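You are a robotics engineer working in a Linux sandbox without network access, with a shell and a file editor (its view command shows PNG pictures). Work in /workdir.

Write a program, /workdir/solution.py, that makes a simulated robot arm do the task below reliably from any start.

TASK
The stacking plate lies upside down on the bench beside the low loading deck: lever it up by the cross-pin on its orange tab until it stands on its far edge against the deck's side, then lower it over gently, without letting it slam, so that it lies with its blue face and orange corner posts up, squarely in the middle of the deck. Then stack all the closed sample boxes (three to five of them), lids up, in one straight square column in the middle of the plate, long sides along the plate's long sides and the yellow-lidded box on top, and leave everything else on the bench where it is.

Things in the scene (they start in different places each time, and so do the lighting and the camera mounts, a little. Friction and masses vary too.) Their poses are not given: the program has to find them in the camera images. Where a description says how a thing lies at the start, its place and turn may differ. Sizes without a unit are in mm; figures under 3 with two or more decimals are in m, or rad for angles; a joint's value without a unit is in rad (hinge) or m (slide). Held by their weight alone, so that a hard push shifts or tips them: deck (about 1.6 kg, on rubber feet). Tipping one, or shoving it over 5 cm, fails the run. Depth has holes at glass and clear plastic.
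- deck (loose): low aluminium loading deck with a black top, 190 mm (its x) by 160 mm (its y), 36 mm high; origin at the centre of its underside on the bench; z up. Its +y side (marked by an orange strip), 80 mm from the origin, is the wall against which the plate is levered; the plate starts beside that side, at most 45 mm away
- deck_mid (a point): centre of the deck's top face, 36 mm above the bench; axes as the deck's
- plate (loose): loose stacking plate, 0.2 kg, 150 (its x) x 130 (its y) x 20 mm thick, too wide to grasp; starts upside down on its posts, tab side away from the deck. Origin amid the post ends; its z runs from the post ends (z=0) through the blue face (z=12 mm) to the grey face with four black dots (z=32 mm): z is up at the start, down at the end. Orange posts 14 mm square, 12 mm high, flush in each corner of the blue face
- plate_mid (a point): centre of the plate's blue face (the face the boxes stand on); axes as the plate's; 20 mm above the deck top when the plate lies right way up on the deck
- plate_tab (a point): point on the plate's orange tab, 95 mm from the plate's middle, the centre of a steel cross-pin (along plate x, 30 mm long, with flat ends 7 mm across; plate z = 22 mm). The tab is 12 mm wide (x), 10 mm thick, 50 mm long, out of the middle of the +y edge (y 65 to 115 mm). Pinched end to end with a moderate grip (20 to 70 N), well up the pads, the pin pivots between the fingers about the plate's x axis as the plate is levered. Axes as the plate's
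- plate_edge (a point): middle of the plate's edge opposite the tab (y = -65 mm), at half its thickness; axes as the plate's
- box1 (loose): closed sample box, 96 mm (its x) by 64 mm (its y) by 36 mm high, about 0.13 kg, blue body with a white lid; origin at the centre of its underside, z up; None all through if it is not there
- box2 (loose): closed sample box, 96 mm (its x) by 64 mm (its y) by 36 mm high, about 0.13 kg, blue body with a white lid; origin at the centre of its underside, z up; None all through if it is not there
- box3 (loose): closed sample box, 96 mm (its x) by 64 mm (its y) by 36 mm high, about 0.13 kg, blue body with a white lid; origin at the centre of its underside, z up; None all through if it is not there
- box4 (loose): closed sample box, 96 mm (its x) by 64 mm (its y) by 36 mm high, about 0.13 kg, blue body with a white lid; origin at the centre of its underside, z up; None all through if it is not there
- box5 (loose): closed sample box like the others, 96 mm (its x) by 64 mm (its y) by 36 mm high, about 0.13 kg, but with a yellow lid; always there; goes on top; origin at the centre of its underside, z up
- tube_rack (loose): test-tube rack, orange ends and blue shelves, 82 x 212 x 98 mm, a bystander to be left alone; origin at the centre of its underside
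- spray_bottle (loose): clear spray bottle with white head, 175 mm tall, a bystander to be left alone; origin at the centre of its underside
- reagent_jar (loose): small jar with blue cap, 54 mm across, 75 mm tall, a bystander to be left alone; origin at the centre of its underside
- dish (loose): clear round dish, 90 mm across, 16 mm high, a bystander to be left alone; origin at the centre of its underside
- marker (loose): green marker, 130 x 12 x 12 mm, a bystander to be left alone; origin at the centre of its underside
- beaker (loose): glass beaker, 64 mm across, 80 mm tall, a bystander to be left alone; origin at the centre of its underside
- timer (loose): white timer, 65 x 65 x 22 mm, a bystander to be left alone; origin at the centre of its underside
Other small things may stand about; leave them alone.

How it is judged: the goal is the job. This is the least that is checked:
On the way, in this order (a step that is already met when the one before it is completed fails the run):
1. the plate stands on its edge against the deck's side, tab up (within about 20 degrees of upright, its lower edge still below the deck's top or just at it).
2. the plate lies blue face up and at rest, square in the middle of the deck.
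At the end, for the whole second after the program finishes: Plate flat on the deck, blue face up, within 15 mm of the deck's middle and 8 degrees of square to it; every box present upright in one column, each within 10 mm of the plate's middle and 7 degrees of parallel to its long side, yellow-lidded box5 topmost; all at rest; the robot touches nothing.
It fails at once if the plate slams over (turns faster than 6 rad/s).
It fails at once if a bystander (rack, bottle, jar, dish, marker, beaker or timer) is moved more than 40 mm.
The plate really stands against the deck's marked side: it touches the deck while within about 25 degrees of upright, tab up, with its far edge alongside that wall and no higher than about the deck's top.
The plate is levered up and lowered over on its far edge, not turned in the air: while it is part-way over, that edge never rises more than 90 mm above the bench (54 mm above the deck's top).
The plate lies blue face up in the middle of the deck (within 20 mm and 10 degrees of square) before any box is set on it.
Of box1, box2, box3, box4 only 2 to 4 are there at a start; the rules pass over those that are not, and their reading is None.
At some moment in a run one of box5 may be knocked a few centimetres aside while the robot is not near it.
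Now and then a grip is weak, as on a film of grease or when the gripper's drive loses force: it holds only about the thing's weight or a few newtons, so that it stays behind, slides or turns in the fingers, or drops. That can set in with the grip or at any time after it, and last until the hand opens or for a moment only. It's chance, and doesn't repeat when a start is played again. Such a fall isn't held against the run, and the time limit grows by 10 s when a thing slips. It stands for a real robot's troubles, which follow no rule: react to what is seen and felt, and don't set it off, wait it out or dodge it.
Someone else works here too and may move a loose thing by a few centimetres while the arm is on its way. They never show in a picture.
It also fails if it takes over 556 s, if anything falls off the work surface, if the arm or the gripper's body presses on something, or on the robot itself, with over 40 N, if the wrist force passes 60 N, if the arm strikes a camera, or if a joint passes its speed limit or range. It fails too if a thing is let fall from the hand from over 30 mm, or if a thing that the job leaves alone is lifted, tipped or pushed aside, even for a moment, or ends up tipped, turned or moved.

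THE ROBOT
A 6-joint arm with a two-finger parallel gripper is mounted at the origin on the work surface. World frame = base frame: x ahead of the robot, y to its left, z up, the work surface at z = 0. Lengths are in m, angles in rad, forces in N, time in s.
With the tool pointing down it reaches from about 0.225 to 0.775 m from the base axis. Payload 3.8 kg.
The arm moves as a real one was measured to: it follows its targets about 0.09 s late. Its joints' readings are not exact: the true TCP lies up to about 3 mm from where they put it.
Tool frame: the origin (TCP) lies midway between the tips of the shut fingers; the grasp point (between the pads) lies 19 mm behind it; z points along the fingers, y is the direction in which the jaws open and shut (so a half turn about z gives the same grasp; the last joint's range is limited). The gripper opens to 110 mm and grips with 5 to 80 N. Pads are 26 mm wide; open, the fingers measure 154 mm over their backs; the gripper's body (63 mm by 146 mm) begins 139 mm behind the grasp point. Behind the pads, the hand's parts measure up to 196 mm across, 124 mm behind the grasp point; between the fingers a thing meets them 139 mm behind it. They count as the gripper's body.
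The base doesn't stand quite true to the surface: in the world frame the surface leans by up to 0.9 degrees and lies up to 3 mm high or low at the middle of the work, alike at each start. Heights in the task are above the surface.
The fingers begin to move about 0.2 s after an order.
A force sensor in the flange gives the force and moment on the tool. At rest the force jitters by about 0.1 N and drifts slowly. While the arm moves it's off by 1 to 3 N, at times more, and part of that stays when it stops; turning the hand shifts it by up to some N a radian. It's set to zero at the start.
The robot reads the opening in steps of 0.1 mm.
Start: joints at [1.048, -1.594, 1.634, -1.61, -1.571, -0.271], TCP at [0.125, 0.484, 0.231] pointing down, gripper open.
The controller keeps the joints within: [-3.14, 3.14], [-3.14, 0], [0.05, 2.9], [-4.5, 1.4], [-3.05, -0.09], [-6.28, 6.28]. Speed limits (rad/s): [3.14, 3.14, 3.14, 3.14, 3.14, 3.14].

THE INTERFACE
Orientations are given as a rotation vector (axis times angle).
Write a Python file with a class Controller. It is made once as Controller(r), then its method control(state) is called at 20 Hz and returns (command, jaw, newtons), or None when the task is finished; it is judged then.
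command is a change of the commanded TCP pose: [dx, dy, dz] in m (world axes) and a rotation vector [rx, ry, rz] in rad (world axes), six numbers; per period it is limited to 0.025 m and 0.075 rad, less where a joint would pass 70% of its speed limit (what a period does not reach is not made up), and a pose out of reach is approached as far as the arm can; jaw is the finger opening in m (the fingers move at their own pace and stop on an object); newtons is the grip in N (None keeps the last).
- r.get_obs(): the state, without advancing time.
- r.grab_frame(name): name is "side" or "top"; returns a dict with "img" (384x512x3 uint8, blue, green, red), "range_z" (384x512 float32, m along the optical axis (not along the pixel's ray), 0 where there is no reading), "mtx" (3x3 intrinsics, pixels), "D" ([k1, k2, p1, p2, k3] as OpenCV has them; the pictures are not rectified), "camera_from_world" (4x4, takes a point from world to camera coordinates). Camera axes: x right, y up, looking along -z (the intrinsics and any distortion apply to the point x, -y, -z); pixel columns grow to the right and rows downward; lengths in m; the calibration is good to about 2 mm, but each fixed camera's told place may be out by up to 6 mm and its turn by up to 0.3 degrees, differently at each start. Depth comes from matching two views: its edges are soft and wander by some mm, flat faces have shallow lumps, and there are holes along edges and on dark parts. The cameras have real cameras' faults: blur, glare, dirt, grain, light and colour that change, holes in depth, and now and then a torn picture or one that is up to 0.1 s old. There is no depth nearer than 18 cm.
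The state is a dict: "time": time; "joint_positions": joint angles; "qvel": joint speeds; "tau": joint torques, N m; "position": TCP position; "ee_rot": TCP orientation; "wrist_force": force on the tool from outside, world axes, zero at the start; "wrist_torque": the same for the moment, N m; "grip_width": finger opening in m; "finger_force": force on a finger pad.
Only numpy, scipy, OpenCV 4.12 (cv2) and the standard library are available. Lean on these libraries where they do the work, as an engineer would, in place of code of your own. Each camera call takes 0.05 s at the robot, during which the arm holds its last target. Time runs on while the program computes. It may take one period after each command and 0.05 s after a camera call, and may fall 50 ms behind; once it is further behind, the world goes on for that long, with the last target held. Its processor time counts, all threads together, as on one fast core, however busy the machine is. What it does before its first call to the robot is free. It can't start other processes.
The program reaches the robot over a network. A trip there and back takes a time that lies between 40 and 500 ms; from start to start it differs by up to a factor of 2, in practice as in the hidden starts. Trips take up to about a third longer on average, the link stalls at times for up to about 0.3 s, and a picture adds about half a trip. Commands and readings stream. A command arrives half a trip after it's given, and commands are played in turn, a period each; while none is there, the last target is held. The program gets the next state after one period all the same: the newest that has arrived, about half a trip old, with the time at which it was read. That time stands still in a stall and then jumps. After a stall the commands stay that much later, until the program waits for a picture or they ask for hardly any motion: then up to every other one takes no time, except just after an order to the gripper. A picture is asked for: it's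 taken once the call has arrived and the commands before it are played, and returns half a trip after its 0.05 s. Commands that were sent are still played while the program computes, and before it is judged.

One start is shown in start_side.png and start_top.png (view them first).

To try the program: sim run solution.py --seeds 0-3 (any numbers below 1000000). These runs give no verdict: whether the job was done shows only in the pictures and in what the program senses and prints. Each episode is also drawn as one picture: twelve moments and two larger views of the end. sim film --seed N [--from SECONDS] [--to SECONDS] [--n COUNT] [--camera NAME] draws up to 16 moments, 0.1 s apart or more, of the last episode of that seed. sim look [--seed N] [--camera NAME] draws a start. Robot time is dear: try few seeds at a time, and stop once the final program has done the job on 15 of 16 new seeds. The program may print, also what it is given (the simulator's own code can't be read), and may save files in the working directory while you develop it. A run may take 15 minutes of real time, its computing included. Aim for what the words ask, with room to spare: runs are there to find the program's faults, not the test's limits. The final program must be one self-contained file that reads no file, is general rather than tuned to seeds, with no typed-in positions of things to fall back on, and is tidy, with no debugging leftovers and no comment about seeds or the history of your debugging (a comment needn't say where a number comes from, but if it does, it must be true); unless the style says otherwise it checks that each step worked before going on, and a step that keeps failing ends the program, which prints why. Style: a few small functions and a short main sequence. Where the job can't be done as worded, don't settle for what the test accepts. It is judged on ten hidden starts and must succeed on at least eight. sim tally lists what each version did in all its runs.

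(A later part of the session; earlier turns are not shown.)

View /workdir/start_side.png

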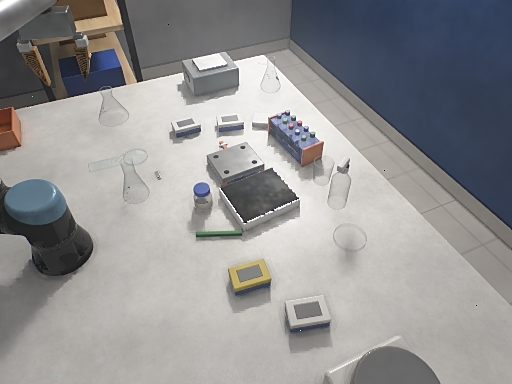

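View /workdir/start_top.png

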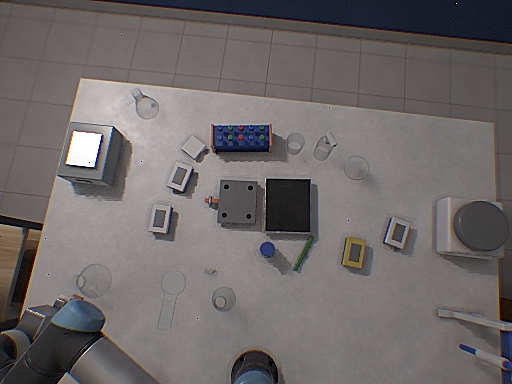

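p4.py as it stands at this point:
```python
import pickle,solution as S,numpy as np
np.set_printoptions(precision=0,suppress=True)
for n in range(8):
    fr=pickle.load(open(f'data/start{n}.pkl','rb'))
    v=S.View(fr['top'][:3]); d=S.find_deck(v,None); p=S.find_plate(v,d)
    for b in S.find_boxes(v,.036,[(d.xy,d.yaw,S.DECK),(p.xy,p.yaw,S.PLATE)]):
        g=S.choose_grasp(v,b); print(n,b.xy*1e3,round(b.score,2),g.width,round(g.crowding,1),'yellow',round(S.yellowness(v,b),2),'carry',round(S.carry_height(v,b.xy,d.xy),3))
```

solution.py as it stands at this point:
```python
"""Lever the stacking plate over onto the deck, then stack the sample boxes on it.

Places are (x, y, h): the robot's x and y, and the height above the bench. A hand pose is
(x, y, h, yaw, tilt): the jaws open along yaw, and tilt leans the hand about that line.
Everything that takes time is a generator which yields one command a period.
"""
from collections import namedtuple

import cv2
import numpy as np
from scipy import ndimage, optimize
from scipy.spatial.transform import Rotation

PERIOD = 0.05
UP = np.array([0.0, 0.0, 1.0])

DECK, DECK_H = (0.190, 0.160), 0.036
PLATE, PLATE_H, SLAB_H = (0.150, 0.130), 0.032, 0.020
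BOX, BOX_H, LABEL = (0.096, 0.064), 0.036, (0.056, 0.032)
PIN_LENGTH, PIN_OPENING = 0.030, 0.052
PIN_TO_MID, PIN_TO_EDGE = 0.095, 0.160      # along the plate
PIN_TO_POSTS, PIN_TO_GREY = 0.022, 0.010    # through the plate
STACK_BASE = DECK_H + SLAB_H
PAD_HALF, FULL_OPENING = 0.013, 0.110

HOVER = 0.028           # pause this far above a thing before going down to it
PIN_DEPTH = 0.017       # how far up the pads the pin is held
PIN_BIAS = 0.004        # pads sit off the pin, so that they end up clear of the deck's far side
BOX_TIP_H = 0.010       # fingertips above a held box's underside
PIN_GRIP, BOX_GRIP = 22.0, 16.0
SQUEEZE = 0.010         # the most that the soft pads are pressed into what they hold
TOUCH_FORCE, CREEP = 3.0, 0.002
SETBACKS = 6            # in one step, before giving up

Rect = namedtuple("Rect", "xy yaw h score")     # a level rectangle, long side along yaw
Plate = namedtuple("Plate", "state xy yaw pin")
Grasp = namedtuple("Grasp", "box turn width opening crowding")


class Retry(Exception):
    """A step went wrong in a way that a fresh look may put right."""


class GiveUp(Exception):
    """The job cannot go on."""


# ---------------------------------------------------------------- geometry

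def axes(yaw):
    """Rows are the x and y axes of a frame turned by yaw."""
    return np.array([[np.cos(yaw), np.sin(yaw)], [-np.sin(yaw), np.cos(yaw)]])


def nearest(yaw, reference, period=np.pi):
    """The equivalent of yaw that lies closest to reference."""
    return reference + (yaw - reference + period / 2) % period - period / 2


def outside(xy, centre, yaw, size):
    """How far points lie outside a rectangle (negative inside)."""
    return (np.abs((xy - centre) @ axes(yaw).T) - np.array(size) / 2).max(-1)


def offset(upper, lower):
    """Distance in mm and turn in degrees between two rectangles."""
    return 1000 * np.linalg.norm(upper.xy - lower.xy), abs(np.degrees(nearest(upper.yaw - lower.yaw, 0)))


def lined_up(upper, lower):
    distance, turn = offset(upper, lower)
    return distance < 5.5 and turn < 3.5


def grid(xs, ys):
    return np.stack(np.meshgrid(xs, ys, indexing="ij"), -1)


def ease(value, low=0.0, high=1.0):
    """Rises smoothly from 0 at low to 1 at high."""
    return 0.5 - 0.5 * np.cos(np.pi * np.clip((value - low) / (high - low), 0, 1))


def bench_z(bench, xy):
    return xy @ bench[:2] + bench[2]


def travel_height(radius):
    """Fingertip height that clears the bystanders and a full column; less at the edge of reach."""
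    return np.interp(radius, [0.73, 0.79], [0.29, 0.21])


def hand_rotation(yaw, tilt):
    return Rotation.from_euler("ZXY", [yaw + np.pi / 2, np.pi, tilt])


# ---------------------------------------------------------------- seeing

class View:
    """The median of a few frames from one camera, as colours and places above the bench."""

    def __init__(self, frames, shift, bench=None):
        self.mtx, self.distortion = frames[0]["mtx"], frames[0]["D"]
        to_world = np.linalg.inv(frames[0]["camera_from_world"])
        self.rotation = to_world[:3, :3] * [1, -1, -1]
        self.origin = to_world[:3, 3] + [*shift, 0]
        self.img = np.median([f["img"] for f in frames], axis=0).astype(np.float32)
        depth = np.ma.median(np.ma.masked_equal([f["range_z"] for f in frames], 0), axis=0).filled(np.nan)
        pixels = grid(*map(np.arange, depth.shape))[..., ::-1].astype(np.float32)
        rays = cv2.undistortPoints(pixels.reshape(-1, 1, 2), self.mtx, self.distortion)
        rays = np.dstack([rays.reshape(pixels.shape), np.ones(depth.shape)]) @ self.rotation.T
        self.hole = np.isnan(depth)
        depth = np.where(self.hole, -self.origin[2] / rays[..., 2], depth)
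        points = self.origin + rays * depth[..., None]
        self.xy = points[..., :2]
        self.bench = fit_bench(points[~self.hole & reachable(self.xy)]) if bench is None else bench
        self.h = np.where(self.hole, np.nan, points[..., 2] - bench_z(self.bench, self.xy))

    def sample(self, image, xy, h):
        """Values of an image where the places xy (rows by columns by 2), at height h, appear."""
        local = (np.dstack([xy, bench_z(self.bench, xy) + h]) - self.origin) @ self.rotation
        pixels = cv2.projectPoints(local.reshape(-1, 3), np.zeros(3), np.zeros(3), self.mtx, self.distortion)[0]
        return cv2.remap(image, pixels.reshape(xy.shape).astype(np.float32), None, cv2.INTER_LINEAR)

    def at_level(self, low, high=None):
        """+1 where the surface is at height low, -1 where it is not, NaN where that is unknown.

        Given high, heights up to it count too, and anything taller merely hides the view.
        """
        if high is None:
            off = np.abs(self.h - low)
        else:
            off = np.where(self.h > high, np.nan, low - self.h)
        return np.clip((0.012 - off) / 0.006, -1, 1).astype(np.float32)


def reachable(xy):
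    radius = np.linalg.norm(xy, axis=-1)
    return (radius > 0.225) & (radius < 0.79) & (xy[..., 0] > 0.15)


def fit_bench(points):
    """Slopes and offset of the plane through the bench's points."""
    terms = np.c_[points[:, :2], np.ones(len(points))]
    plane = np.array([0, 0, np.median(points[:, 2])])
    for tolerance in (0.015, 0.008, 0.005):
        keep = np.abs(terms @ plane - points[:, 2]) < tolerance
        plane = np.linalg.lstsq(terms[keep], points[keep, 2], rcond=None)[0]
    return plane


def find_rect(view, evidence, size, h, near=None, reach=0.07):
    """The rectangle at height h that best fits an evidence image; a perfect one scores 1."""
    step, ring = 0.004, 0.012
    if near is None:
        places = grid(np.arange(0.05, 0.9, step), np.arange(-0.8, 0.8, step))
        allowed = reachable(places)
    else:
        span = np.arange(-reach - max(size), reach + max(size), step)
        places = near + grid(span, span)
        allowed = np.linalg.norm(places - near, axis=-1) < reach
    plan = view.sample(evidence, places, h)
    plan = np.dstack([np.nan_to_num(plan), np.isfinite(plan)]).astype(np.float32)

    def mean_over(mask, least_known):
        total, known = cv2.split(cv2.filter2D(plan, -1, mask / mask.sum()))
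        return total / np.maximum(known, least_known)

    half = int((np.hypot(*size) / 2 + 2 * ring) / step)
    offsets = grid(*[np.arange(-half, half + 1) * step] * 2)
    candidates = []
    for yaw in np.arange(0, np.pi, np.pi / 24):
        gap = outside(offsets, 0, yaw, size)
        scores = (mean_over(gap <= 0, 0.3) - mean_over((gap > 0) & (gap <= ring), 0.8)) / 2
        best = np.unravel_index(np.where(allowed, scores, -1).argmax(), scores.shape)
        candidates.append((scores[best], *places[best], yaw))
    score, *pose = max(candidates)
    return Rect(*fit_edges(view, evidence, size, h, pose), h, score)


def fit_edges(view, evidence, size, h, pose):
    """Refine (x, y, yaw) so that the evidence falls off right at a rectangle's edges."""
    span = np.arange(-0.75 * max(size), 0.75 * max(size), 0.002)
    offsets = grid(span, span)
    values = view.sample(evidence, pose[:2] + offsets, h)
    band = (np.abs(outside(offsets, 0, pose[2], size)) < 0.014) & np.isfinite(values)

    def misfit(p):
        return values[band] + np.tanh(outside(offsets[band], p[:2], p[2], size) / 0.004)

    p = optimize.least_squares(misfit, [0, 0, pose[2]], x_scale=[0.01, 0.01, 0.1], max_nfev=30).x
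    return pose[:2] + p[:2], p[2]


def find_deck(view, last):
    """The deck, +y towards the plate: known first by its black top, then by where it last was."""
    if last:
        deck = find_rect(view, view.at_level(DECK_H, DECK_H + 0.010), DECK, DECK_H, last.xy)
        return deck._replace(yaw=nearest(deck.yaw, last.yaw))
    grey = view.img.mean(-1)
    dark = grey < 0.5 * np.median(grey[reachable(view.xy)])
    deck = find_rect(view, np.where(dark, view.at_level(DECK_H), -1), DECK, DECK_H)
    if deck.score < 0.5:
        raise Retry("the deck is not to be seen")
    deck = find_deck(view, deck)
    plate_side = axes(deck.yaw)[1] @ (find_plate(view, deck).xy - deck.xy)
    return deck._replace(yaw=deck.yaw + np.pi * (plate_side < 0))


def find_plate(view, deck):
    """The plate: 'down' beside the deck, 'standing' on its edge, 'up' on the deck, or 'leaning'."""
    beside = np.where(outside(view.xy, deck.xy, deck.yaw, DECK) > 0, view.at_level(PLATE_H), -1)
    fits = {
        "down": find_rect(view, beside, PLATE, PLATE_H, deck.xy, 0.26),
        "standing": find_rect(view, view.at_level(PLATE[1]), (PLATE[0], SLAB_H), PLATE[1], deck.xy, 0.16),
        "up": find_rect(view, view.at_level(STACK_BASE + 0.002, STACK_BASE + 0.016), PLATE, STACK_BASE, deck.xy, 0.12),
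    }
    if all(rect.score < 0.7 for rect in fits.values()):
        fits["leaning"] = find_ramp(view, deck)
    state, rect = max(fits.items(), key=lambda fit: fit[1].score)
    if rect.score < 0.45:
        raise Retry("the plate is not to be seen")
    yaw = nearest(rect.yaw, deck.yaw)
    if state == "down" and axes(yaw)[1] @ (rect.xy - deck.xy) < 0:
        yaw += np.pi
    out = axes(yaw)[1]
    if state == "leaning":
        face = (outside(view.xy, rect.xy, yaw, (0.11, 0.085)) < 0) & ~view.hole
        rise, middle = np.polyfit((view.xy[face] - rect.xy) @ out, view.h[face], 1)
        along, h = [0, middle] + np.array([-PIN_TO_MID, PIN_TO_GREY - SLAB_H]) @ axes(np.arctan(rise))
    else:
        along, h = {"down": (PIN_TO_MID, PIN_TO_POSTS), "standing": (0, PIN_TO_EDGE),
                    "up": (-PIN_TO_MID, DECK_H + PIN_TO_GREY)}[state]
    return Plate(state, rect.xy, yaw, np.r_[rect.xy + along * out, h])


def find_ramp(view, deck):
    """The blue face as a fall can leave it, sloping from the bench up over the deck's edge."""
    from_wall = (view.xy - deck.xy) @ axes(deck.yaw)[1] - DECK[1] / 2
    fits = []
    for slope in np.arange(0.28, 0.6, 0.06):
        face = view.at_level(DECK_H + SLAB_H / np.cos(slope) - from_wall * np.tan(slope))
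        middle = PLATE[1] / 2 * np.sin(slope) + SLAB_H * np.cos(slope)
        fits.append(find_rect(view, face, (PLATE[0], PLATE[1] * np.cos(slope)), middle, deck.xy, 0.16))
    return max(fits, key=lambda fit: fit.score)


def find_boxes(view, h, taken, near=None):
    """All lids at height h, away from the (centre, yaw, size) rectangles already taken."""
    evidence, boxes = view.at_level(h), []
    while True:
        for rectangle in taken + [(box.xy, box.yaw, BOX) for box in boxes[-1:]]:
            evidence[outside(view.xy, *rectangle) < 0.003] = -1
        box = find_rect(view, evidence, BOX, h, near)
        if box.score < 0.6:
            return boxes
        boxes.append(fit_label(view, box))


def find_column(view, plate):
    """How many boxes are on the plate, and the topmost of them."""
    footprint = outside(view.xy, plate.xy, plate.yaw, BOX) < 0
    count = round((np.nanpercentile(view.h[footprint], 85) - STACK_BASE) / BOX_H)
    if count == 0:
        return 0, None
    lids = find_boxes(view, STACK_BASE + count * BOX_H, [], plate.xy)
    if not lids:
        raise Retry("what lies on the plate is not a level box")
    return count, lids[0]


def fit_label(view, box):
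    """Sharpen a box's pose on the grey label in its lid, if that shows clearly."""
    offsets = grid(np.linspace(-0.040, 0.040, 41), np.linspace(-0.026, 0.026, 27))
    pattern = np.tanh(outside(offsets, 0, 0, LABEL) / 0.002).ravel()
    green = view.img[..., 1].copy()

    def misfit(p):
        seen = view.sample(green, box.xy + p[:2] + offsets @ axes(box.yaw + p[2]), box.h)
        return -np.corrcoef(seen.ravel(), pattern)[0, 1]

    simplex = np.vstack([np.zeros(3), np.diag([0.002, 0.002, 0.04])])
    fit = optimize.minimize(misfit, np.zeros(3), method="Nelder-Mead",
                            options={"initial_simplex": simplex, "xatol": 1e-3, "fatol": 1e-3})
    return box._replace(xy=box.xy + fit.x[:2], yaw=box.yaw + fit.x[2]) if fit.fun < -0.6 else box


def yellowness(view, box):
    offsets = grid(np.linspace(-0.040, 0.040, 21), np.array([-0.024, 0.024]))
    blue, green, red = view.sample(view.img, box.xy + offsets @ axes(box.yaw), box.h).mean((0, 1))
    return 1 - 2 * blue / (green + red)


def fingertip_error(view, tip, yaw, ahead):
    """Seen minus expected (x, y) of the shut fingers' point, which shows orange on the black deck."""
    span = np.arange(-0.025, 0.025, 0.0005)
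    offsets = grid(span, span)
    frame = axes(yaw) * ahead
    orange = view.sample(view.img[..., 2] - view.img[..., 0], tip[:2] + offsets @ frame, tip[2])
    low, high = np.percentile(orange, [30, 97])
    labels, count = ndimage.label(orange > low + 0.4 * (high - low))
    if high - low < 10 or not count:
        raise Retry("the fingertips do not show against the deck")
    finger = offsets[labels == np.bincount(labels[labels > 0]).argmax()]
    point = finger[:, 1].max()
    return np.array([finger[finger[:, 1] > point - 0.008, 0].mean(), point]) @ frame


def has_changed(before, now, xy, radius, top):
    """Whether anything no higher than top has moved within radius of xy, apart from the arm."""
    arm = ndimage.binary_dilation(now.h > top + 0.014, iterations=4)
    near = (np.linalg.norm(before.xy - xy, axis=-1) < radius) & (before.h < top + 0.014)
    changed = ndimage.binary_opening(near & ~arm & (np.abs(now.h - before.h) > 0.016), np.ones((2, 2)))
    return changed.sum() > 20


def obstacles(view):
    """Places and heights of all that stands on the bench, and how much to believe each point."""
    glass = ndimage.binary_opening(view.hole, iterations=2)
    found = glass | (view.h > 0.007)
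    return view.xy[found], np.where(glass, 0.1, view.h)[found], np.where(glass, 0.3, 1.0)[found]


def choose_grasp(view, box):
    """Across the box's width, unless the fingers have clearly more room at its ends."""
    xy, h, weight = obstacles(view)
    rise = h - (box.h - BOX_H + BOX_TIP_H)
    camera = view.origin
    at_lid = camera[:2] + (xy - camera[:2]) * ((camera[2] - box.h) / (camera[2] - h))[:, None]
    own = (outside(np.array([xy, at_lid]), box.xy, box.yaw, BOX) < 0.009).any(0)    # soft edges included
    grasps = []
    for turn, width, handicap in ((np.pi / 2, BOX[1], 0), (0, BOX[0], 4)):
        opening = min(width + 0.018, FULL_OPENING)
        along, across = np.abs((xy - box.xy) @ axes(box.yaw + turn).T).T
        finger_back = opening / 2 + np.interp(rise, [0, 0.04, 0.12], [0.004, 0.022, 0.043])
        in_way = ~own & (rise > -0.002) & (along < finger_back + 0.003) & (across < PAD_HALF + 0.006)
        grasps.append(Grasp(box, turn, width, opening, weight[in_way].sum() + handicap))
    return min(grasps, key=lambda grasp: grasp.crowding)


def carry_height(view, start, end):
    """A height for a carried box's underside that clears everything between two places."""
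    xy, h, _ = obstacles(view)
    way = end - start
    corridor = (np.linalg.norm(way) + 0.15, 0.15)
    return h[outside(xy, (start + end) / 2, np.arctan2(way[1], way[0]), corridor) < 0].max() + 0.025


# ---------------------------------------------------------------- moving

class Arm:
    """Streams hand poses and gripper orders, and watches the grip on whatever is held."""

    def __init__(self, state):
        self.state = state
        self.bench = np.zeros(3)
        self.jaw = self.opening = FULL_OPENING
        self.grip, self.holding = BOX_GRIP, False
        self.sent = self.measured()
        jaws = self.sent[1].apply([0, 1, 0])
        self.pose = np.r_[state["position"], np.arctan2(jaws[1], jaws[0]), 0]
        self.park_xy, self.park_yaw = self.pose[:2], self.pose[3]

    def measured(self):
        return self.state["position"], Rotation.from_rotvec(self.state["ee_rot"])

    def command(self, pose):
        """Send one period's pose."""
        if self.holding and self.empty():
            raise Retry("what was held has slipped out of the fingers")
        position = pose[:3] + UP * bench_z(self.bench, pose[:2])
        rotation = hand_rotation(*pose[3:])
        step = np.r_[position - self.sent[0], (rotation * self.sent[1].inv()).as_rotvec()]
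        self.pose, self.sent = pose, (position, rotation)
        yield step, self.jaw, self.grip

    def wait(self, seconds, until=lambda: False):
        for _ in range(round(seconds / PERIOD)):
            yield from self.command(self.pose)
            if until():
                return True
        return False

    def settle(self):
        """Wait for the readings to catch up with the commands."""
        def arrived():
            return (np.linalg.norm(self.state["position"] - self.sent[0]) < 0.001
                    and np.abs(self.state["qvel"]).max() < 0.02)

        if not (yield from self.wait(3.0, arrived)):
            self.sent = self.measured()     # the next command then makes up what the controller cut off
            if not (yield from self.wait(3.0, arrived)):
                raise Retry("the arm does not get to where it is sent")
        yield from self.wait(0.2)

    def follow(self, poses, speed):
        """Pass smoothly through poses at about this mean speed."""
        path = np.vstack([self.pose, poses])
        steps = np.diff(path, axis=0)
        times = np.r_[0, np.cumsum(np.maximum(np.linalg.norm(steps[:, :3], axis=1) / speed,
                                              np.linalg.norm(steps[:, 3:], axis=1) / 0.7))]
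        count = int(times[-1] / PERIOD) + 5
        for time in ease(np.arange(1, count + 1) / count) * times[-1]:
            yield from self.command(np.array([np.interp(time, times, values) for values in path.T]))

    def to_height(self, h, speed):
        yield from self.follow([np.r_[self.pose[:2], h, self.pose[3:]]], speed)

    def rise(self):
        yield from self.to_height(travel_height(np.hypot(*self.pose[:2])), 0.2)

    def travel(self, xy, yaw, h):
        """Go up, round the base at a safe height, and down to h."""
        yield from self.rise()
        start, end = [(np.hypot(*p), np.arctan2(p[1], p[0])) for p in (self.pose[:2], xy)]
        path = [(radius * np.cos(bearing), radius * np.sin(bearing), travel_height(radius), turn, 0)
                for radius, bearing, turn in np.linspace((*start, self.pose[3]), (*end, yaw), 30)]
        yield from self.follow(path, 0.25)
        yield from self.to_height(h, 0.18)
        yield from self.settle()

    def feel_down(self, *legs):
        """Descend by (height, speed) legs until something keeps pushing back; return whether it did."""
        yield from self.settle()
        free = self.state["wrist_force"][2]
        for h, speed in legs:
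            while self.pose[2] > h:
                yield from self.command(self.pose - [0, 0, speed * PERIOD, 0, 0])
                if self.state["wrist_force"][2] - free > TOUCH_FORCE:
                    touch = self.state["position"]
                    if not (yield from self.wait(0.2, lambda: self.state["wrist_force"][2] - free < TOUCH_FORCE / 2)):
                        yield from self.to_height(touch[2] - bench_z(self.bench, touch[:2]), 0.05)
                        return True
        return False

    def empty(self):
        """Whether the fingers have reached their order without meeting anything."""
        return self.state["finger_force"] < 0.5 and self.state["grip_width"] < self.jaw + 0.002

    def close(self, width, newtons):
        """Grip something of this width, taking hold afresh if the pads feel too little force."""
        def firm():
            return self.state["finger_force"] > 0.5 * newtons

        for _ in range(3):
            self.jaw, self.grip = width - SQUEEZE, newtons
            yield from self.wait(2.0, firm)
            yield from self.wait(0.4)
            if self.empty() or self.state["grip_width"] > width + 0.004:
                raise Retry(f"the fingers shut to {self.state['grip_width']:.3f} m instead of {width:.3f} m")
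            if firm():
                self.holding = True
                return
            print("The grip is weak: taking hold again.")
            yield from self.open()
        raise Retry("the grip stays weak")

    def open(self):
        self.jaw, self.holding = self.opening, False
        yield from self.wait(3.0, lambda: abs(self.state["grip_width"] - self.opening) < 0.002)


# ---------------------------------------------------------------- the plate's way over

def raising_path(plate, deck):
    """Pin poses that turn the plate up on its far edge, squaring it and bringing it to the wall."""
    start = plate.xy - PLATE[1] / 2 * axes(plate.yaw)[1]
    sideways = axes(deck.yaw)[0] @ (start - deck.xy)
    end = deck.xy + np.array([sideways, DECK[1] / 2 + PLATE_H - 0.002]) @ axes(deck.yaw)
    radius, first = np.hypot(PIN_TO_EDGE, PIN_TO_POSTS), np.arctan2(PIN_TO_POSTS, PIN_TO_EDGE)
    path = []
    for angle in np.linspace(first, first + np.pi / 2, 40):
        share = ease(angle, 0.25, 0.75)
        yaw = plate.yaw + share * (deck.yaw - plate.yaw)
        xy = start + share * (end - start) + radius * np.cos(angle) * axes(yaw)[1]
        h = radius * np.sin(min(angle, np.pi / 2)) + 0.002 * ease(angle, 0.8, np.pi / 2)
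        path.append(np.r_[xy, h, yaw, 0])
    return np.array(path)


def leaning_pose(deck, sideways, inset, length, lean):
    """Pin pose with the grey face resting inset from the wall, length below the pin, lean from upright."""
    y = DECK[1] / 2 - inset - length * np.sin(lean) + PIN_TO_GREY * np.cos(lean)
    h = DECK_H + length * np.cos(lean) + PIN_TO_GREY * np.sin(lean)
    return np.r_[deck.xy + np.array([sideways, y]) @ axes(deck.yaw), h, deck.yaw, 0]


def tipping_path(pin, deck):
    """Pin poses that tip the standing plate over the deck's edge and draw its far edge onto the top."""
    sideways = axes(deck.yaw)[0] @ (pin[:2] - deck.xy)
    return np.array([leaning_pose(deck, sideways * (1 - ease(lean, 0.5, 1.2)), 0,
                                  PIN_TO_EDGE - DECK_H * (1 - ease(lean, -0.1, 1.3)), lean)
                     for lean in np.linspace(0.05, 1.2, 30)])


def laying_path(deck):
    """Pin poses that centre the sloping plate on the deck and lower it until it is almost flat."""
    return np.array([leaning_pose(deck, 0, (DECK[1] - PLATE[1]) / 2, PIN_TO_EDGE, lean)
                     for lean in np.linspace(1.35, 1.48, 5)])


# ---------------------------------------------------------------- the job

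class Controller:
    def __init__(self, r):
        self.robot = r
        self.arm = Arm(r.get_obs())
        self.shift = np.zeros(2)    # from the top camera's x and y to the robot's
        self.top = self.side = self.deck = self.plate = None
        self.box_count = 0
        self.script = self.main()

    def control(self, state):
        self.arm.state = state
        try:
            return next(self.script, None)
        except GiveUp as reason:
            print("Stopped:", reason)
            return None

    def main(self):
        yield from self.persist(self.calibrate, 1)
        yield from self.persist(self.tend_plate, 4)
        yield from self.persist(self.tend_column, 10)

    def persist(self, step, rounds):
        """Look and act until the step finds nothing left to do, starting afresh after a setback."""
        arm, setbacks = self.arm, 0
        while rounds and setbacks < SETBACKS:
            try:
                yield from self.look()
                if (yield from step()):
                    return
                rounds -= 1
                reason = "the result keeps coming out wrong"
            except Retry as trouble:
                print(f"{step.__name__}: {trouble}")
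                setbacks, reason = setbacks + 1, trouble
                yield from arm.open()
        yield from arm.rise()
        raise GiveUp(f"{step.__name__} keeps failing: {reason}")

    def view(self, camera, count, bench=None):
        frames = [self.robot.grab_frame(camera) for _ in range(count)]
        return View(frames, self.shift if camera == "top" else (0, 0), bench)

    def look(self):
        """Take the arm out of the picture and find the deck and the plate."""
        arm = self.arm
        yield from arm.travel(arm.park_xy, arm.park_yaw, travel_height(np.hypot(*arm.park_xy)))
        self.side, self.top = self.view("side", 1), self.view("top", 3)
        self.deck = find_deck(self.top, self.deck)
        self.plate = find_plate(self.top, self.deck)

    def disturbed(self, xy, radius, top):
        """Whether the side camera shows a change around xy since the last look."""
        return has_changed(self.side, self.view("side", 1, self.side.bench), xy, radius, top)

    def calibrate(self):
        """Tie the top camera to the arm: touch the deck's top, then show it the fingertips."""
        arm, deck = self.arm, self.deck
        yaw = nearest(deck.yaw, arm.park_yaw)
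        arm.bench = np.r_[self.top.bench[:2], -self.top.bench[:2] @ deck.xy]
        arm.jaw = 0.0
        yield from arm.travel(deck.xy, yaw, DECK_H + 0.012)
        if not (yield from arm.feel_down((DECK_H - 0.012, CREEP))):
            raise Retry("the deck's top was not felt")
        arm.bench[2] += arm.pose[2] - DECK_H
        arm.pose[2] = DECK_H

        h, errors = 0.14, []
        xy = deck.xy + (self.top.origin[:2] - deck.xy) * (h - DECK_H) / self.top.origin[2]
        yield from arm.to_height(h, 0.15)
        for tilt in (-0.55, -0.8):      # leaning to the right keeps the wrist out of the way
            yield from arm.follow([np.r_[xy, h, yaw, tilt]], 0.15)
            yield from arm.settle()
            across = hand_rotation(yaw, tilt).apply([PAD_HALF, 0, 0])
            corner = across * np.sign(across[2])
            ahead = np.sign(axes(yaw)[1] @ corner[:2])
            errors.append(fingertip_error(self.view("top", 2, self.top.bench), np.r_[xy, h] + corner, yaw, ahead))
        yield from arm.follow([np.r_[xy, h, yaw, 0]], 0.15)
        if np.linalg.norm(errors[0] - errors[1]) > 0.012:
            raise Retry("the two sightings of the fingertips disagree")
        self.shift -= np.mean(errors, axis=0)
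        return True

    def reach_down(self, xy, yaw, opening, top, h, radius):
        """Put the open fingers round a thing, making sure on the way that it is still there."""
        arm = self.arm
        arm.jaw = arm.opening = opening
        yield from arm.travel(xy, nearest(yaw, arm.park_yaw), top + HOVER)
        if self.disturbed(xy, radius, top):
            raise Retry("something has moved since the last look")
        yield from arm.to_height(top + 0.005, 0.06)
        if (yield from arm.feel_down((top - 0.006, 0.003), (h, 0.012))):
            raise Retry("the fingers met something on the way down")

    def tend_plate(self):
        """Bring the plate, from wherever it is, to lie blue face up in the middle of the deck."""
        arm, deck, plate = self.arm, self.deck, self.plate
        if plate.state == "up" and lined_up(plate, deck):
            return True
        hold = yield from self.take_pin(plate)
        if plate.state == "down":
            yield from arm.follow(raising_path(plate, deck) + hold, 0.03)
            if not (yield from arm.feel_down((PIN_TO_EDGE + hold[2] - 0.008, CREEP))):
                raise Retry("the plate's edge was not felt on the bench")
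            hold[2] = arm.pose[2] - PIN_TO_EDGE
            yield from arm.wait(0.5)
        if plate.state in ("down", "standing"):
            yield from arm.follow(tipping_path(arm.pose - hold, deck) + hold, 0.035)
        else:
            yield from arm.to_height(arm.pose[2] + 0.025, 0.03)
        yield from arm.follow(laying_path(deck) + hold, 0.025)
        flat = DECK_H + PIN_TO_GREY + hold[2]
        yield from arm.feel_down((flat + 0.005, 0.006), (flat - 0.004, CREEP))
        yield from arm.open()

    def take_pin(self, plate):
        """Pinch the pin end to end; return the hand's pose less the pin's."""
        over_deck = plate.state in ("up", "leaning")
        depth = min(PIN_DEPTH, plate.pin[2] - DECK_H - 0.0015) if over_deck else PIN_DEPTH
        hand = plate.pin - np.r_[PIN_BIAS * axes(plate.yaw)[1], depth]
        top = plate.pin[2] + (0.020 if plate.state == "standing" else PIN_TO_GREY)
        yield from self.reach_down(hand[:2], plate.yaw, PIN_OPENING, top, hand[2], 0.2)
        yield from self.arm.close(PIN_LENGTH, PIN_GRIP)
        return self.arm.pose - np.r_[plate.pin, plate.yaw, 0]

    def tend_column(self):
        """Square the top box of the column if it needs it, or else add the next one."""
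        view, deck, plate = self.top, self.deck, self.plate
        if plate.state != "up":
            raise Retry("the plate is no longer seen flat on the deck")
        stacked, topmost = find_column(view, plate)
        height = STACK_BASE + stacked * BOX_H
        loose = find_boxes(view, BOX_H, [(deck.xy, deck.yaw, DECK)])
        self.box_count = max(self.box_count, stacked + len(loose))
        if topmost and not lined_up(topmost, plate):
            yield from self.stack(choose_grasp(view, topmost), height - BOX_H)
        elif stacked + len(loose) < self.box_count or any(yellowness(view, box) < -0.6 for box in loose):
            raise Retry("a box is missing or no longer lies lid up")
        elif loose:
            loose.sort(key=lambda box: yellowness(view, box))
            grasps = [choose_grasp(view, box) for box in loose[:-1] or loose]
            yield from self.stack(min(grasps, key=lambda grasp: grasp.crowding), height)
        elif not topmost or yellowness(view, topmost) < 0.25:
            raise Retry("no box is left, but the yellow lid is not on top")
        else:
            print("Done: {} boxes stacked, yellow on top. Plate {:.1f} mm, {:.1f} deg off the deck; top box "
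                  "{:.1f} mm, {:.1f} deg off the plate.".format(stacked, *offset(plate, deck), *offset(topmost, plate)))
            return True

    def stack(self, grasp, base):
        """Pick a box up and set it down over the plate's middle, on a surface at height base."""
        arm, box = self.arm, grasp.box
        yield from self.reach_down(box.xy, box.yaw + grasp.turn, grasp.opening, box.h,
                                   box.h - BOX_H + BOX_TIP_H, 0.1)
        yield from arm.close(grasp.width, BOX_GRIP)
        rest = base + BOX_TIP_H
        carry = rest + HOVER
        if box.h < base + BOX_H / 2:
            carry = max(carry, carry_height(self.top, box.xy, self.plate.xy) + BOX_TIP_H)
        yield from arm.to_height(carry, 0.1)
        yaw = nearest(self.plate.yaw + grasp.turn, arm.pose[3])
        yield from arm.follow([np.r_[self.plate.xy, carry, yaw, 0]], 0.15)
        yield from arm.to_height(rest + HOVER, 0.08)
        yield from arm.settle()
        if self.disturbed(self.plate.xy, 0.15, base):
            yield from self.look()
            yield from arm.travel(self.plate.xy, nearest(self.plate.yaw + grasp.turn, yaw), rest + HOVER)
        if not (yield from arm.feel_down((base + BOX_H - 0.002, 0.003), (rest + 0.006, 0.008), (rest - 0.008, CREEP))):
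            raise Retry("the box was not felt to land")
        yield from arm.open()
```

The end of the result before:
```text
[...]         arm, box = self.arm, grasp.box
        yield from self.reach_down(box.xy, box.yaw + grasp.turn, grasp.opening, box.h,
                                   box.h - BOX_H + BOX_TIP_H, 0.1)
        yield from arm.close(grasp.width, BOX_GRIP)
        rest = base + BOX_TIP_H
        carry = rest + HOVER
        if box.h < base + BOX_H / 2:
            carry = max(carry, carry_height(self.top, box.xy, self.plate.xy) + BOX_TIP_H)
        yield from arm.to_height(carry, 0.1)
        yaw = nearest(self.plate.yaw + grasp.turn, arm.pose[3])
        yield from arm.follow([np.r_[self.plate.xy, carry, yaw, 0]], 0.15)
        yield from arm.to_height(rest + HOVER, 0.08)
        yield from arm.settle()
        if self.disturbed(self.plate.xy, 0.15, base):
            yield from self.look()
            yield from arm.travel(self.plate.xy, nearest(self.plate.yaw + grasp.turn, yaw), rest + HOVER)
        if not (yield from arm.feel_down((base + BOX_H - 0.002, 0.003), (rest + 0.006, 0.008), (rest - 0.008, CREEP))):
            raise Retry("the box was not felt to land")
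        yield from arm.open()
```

```bash
cd /workdir; python3 - <<'E'
s=open('solution.py').read()
def rep(a,b):
    global s
    assert a in s,a
    s=s.replace(a,b)
rep('''def nearest(yaw, reference, period=np.pi):
    """The equivalent of yaw that lies closest to reference."""
    return reference + (yaw - reference + period / 2) % period - period / 2''','''def nearest(yaw, reference):
    """Yaw, give or take half turns, as close to reference as it gets."""
    return reference + (yaw - reference + np.pi / 2) % np.pi - np.pi / 2''')
a=s.index('def find_deck'); b=s.index('def find_plate')
s=s[:a]+'''def find_deck(view, last):
    """The deck, with +y towards the side where the plate started."""
    if last:
        deck = find_rect(view, view.at_level(DECK_H, DECK_H + 0.010), DECK, DECK_H, last.xy)
        return deck._replace(yaw=nearest(deck.yaw, last.yaw))
    deck = find_rect(view, view.at_level(DECK_H), DECK, DECK_H)
    if deck.score < 0.6:
        raise Retry("the deck is not to be seen")
    plate_side = axes(deck.yaw)[1] @ (find_plate(view, deck).xy - deck.xy)
    return deck._replace(yaw=deck.yaw + np.pi * (plate_side < 0))


'''+s[b:]
rep('''        if self.holding and self.empty():
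''','''        if self.holding and self.empty():
            self.holding = False
''')
rep('''                setbacks, reason = setbacks + 1, trouble
''','''                if arm.holding:
                    raise GiveUp("it is not safe to let go of what is held") from trouble
                setbacks, reason = setbacks + 1, trouble
''')
rep('''                raise Retry("the plate's edge was not felt on the bench")''','''                yield from arm.open()
                raise Retry("the plate's edge was not felt on the bench")''')
rep('''        if not (yield from arm.feel_down((base + BOX_H - 0.002, 0.003), (rest + 0.006, 0.008), (rest - 0.008, CREEP))):
            raise Retry("the box was not felt to land")
        yield from arm.open()
''','''        landed = yield from arm.feel_down((base + BOX_H - 0.002, 0.003), (rest + 0.006, 0.008), (rest - 0.008, CREEP))
        yield from arm.open()
        if not landed:
            raise Retry("the box was not felt to land")
''')
rep('''        if topmost and not lined_up(topmost, plate):
''','''        if not stacked and not lined_up(plate, deck):
            yield from self.tend_plate()
        elif topmost and not lined_up(topmost, plate):
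''')
rep('''        else:
            print("Done:''','''        elif offset(plate, deck)[0] > 12:
            raise Retry("the plate has been shifted with the column on it")
        else:
            print("Done:''')
rep('''        if box.h < base + BOX_H / 2:
''','''        if box.h < base + BOX_H / 2:    # not just being squared on the column
''')
open('solution.py','w').write(s)
E
sed -i 's/S.View(fr\[.top.\]\[:3\])/S.View(fr["top"][:3],(0,0))/; s/^    for b in S.find_boxes/    print(n,d.xy*1e3,round(np.degrees(d.yaw),1),round(d.score,2),p.state)\n    for b in [] and S.find_boxes/' p4.py; python3 p4.py
time sim run solution.py --seeds 100-107
```

```text
0 [ 501. -138.] 348.8 0.87 down
1 [447.  78.] 10.4 0.88 down
2 [588. -24.] 0.3 0.89 down
3 [ 549. -183.] 2.2 0.89 down
4 [568. -76.] 8.9 0.91 down
5 [ 555. -141.] 354.8 0.9 down
6 [550. -69.] -3.1 0.88 down
7 [655. -99.] 353.7 0.92 down
seed 100: ran (227.83 s, 9.92 s of it while the program computed)
  peaks (forces smoothed over 0.04 s; joint_speed as a share of its limit): {'wrist_N': 12.95, 'joint_speed': 0.24}; upsets: ['box5 knocked at 21.1 s']
  printed:
    Done: 3 boxes stacked, yellow on top. Plate 2.3 mm, 1.3 deg off the deck; top box 0.9 mm, 0.5 deg off the plate.
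seed 101: ran (274.2 s, 12.09 s of it while the program computed)
  peaks (forces smoothed over 0.04 s; joint_speed as a share of its limit): {'wrist_N': 16.31, 'joint_speed': 0.29}; upsets: ['box5 knocked at 32.3 s']
  printed:
    Done: 4 boxes stacked, yellow on top. Plate 1.7 mm, 1.8 deg off the deck; top box 0.2 mm, 1.3 deg off the plate.
seed 102: ran (282.65 s, 13.42 s of it while the program computed)
  peaks (forces smoothed over 0.04 s; joint_speed as a share of its limit): {'wrist_N': 14.06, 'joint_speed': 0.48}; upsets: ['box5 knocked at 55.2 s', 'box1 was moved 26 mm at 187.6 s']
  printed:
    tend_column: something has moved since the last look
    Done: 4 boxes stacked, yellow on top. Plate 0.6 mm, 0.1 deg off the deck; top box 0.9 mm, 0.0 deg off the plate.
seed 103: ran (278.83 s, 14.11 s of it while the program computed)
  peaks (forces smoothed over 0.04 s; joint_speed as a share of its limit): {'wrist_N': 13.25, 'joint_speed': 0.3}; upsets: ['box5 knocked at 35.3 s', 'box2 was moved 18 mm at 140.4 s']
  printed:
    tend_column: something has moved since the last look
    Done: 4 boxes stacked, yellow on top. Plate 1.2 mm, 0.5 deg off the deck; top box 0.5 mm, 0.0 deg off the plate.
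seed 104: ran (304.32 s, 14.38 s of it while the program computed)
  peaks (forces smoothed over 0.04 s; joint_speed as a share of its limit): {'wrist_N': 16.43, 'joint_speed': 0.47}; upsets: ['box5 knocked at 29.8 s']
  printed:
    Done: 5 boxes stacked, yellow on top. Plate 2.7 mm, 0.6 deg off the deck; top box 2.0 mm, 0.4 deg off the plate.
seed 105: ran (263.05 s, 12.22 s of it while the program computed)
  peaks (forces smoothed over 0.04 s; joint_speed as a share of its limit): {'wrist_N': 13.85, 'joint_speed': 0.26}; upsets: ['box1 was moved 29 mm at 39.6 s', 'box5 knocked at 47.4 s']
  printed:
    tend_plate: something has moved since the last look
    Done: 4 boxes stacked, yellow on top. Plate 1.8 mm, 0.1 deg off the deck; top box 3.7 mm, 0.6 deg off the plate.
seed 106: ran (205.68 s, 9.57 s of it while the program computed)
  peaks (forces smoothed over 0.04 s; joint_speed as a share of its limit): {'wrist_N': 12.41, 'joint_speed': 0.54}; upsets: ['box5 knocked at 52.7 s']
  printed:
    Done: 3 boxes stacked, yellow on top. Plate 1.4 mm, 0.4 deg off the deck; top box 1.3 mm, 0.5 deg off the plate.
seed 107: ran (227.44 s, 9.2 s of it while the program computed)
  peaks (forces smoothed over 0.04 s; joint_speed as a share of its limit): {'wrist_N': 13.1, 'joint_speed': 0.46}; upsets: ['box5 knocked at 18.9 s']
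  printed:
    tend_column: the box was not felt to land
    Done: 3 boxes stacked, yellow on top. Plate 0.5 mm, 0.7 deg off the deck; top box 0.2 mm, 0.5 deg off the plate.
seed 100 drawn, picture: /workdir/pics/film_32_100.png
seed 101 drawn, picture: /workdir/pics/film_32_101.png
seed 102 drawn, picture: /workdir/pics/film_32_102.png
seed 103 drawn, picture: /workdir/pics/film_32_103.png
seed 104 drawn, picture: /workdir/pics/film_32_104.png
seed 105 drawn, picture: /workdir/pics/film_32_105.png
seed 106 drawn, picture: /workdir/pics/film_32_106.png
seed 107 drawn, picture: /workdir/pics/film_32_107.png
8 run

real	7m8.826s
user	0m0.027s
sys	0m0.004s
```

```bash
cd /workdir; cat > m.py <<'E'
import cv2,glob,sys,numpy as np
ims=[]
for s in range(int(sys.argv[1]),int(sys.argv[2])+1):
    f=sorted(glob.glob(f'pics/film_*_{s}.png'),key=lambda p:int(p.split('_')[1]))[-1]; im=cv2.imread(f)
    a=im[675+90:675+370,60:560]; b=im[675+90:675+370,700:1140]; x=np.hstack([a,b]).copy(); cv2.putText(x,str(s),(5,20),0,.7,(0,255,255),2); ims.append(x)
cv2.imwrite(sys.argv[3],np.vstack([np.hstack(ims[i:i+2]) for i in range(0,len(ims),2)]))
E
python3 m.py 100 107 pics/a.png; time sim run solution.py --seeds 108-115; python3 m.py 108 115 pics/b.png
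```

View /workdir/pics/a.png

View /workdir/pics/b.png

```text
seed 108: ran (314.97 s, 15.2 s of it while the program computed)
  peaks (forces smoothed over 0.04 s; joint_speed as a share of its limit): {'wrist_N': 13.62, 'joint_speed': 0.25}; upsets: ['box5 knocked at 35.5 s', 'box1 was moved 27 mm at 42.0 s']
  printed:
    tend_plate: something has moved since the last look
    Done: 5 boxes stacked, yellow on top. Plate 1.7 mm, 0.6 deg off the deck; top box 1.4 mm, 0.3 deg off the plate.
seed 109: ran (220.31 s, 9.23 s of it while the program computed)
  peaks (forces smoothed over 0.04 s; joint_speed as a share of its limit): {'wrist_N': 17.26, 'joint_speed': 0.28}
  printed:
    The grip is weak: taking hold again.
    Done: 3 boxes stacked, yellow on top. Plate 1.7 mm, 0.1 deg off the deck; top box 0.8 mm, 0.1 deg off the plate.
seed 110: ran (223.01 s, 9.37 s of it while the program computed)
  peaks (forces smoothed over 0.04 s; joint_speed as a share of its limit): {'wrist_N': 16.13, 'joint_speed': 0.25}; upsets: ['box5 knocked at 40.9 s']
  printed:
    Done: 3 boxes stacked, yellow on top. Plate 2.4 mm, 0.2 deg off the deck; top box 1.8 mm, 0.6 deg off the plate.
seed 111: ran (308.88 s, 14.9 s of it while the program computed)
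  peaks (forces smoothed over 0.04 s; joint_speed as a share of its limit): {'wrist_N': 17.31, 'joint_speed': 0.29}; upsets: ['box5 knocked at 24.4 s']
  printed:
    Done: 5 boxes stacked, yellow on top. Plate 1.9 mm, 0.7 deg off the deck; top box 0.8 mm, 0.9 deg off the plate.
seed 112: ran (142.69 s, 5.11 s of it while the program computed)
  peaks (forces smoothed over 0.04 s; joint_speed as a share of its limit): {'wrist_N': 16.53, 'joint_speed': 0.27}; upsets: ['box5 knocked at 33.1 s']
  printed:
    tend_plate: the fingers met something on the way down
    tend_plate: the fingers met something on the way down
    tend_plate: the fingers met something on the way down
    tend_plate: the fingers met something on the way down
    tend_plate: the fingers met something on the way down
    tend_plate: the fingers met something on the way down
    Stopped: tend_plate keeps failing: the fingers met something on the way down
seed 113: ran (302.78 s, 14.21 s of it while the program computed)
  peaks (forces smoothed over 0.04 s; joint_speed as a share of its limit): {'wrist_N': 17.43, 'joint_speed': 0.52}
  printed:
    Done: 5 boxes stacked, yellow on top. Plate 5.1 mm, 2.0 deg off the deck; top box 2.1 mm, 0.2 deg off the plate.
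seed 114: ran (309.87 s, 12.48 s of it while the program computed)
  peaks (forces smoothed over 0.04 s; joint_speed as a share of its limit): {'wrist_N': 12.44, 'joint_speed': 0.49}; upsets: ['box5 knocked at 51.7 s']
  printed:
    The grip is weak: taking hold again.
    Done: 4 boxes stacked, yellow on top. Plate 6.3 mm, 1.0 deg off the deck; top box 1.2 mm, 0.6 deg off the plate.
seed 115: ran (253.04 s, 12.07 s of it while the program computed)
  peaks (forces smoothed over 0.04 s; joint_speed as a share of its limit): {'wrist_N': 12.07, 'joint_speed': 0.29}; upsets: ['box5 knocked at 9.1 s']
  printed:
    The grip is weak: taking hold again.
    Done: 4 boxes stacked, yellow on top. Plate 1.9 mm, 0.6 deg off the deck; top box 0.1 mm, 0.5 deg off the plate.
seed 108 drawn, picture: /workdir/pics/film_40_108.png
seed 109 drawn, picture: /workdir/pics/film_40_109.png
seed 110 drawn, picture: /workdir/pics/film_40_110.png
seed 111 drawn, picture: /workdir/pics/film_40_111.png
seed 112 drawn, picture: /workdir/pics/film_40_112.png
seed 113 drawn, picture: /workdir/pics/film_40_113.png
seed 114 drawn, picture: /workdir/pics/film_40_114.png
seed 115 drawn, picture: /workdir/pics/film_40_115.png
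8 run

real	7m53.329s
user	0m0.025s
sys	0m0.009s
```

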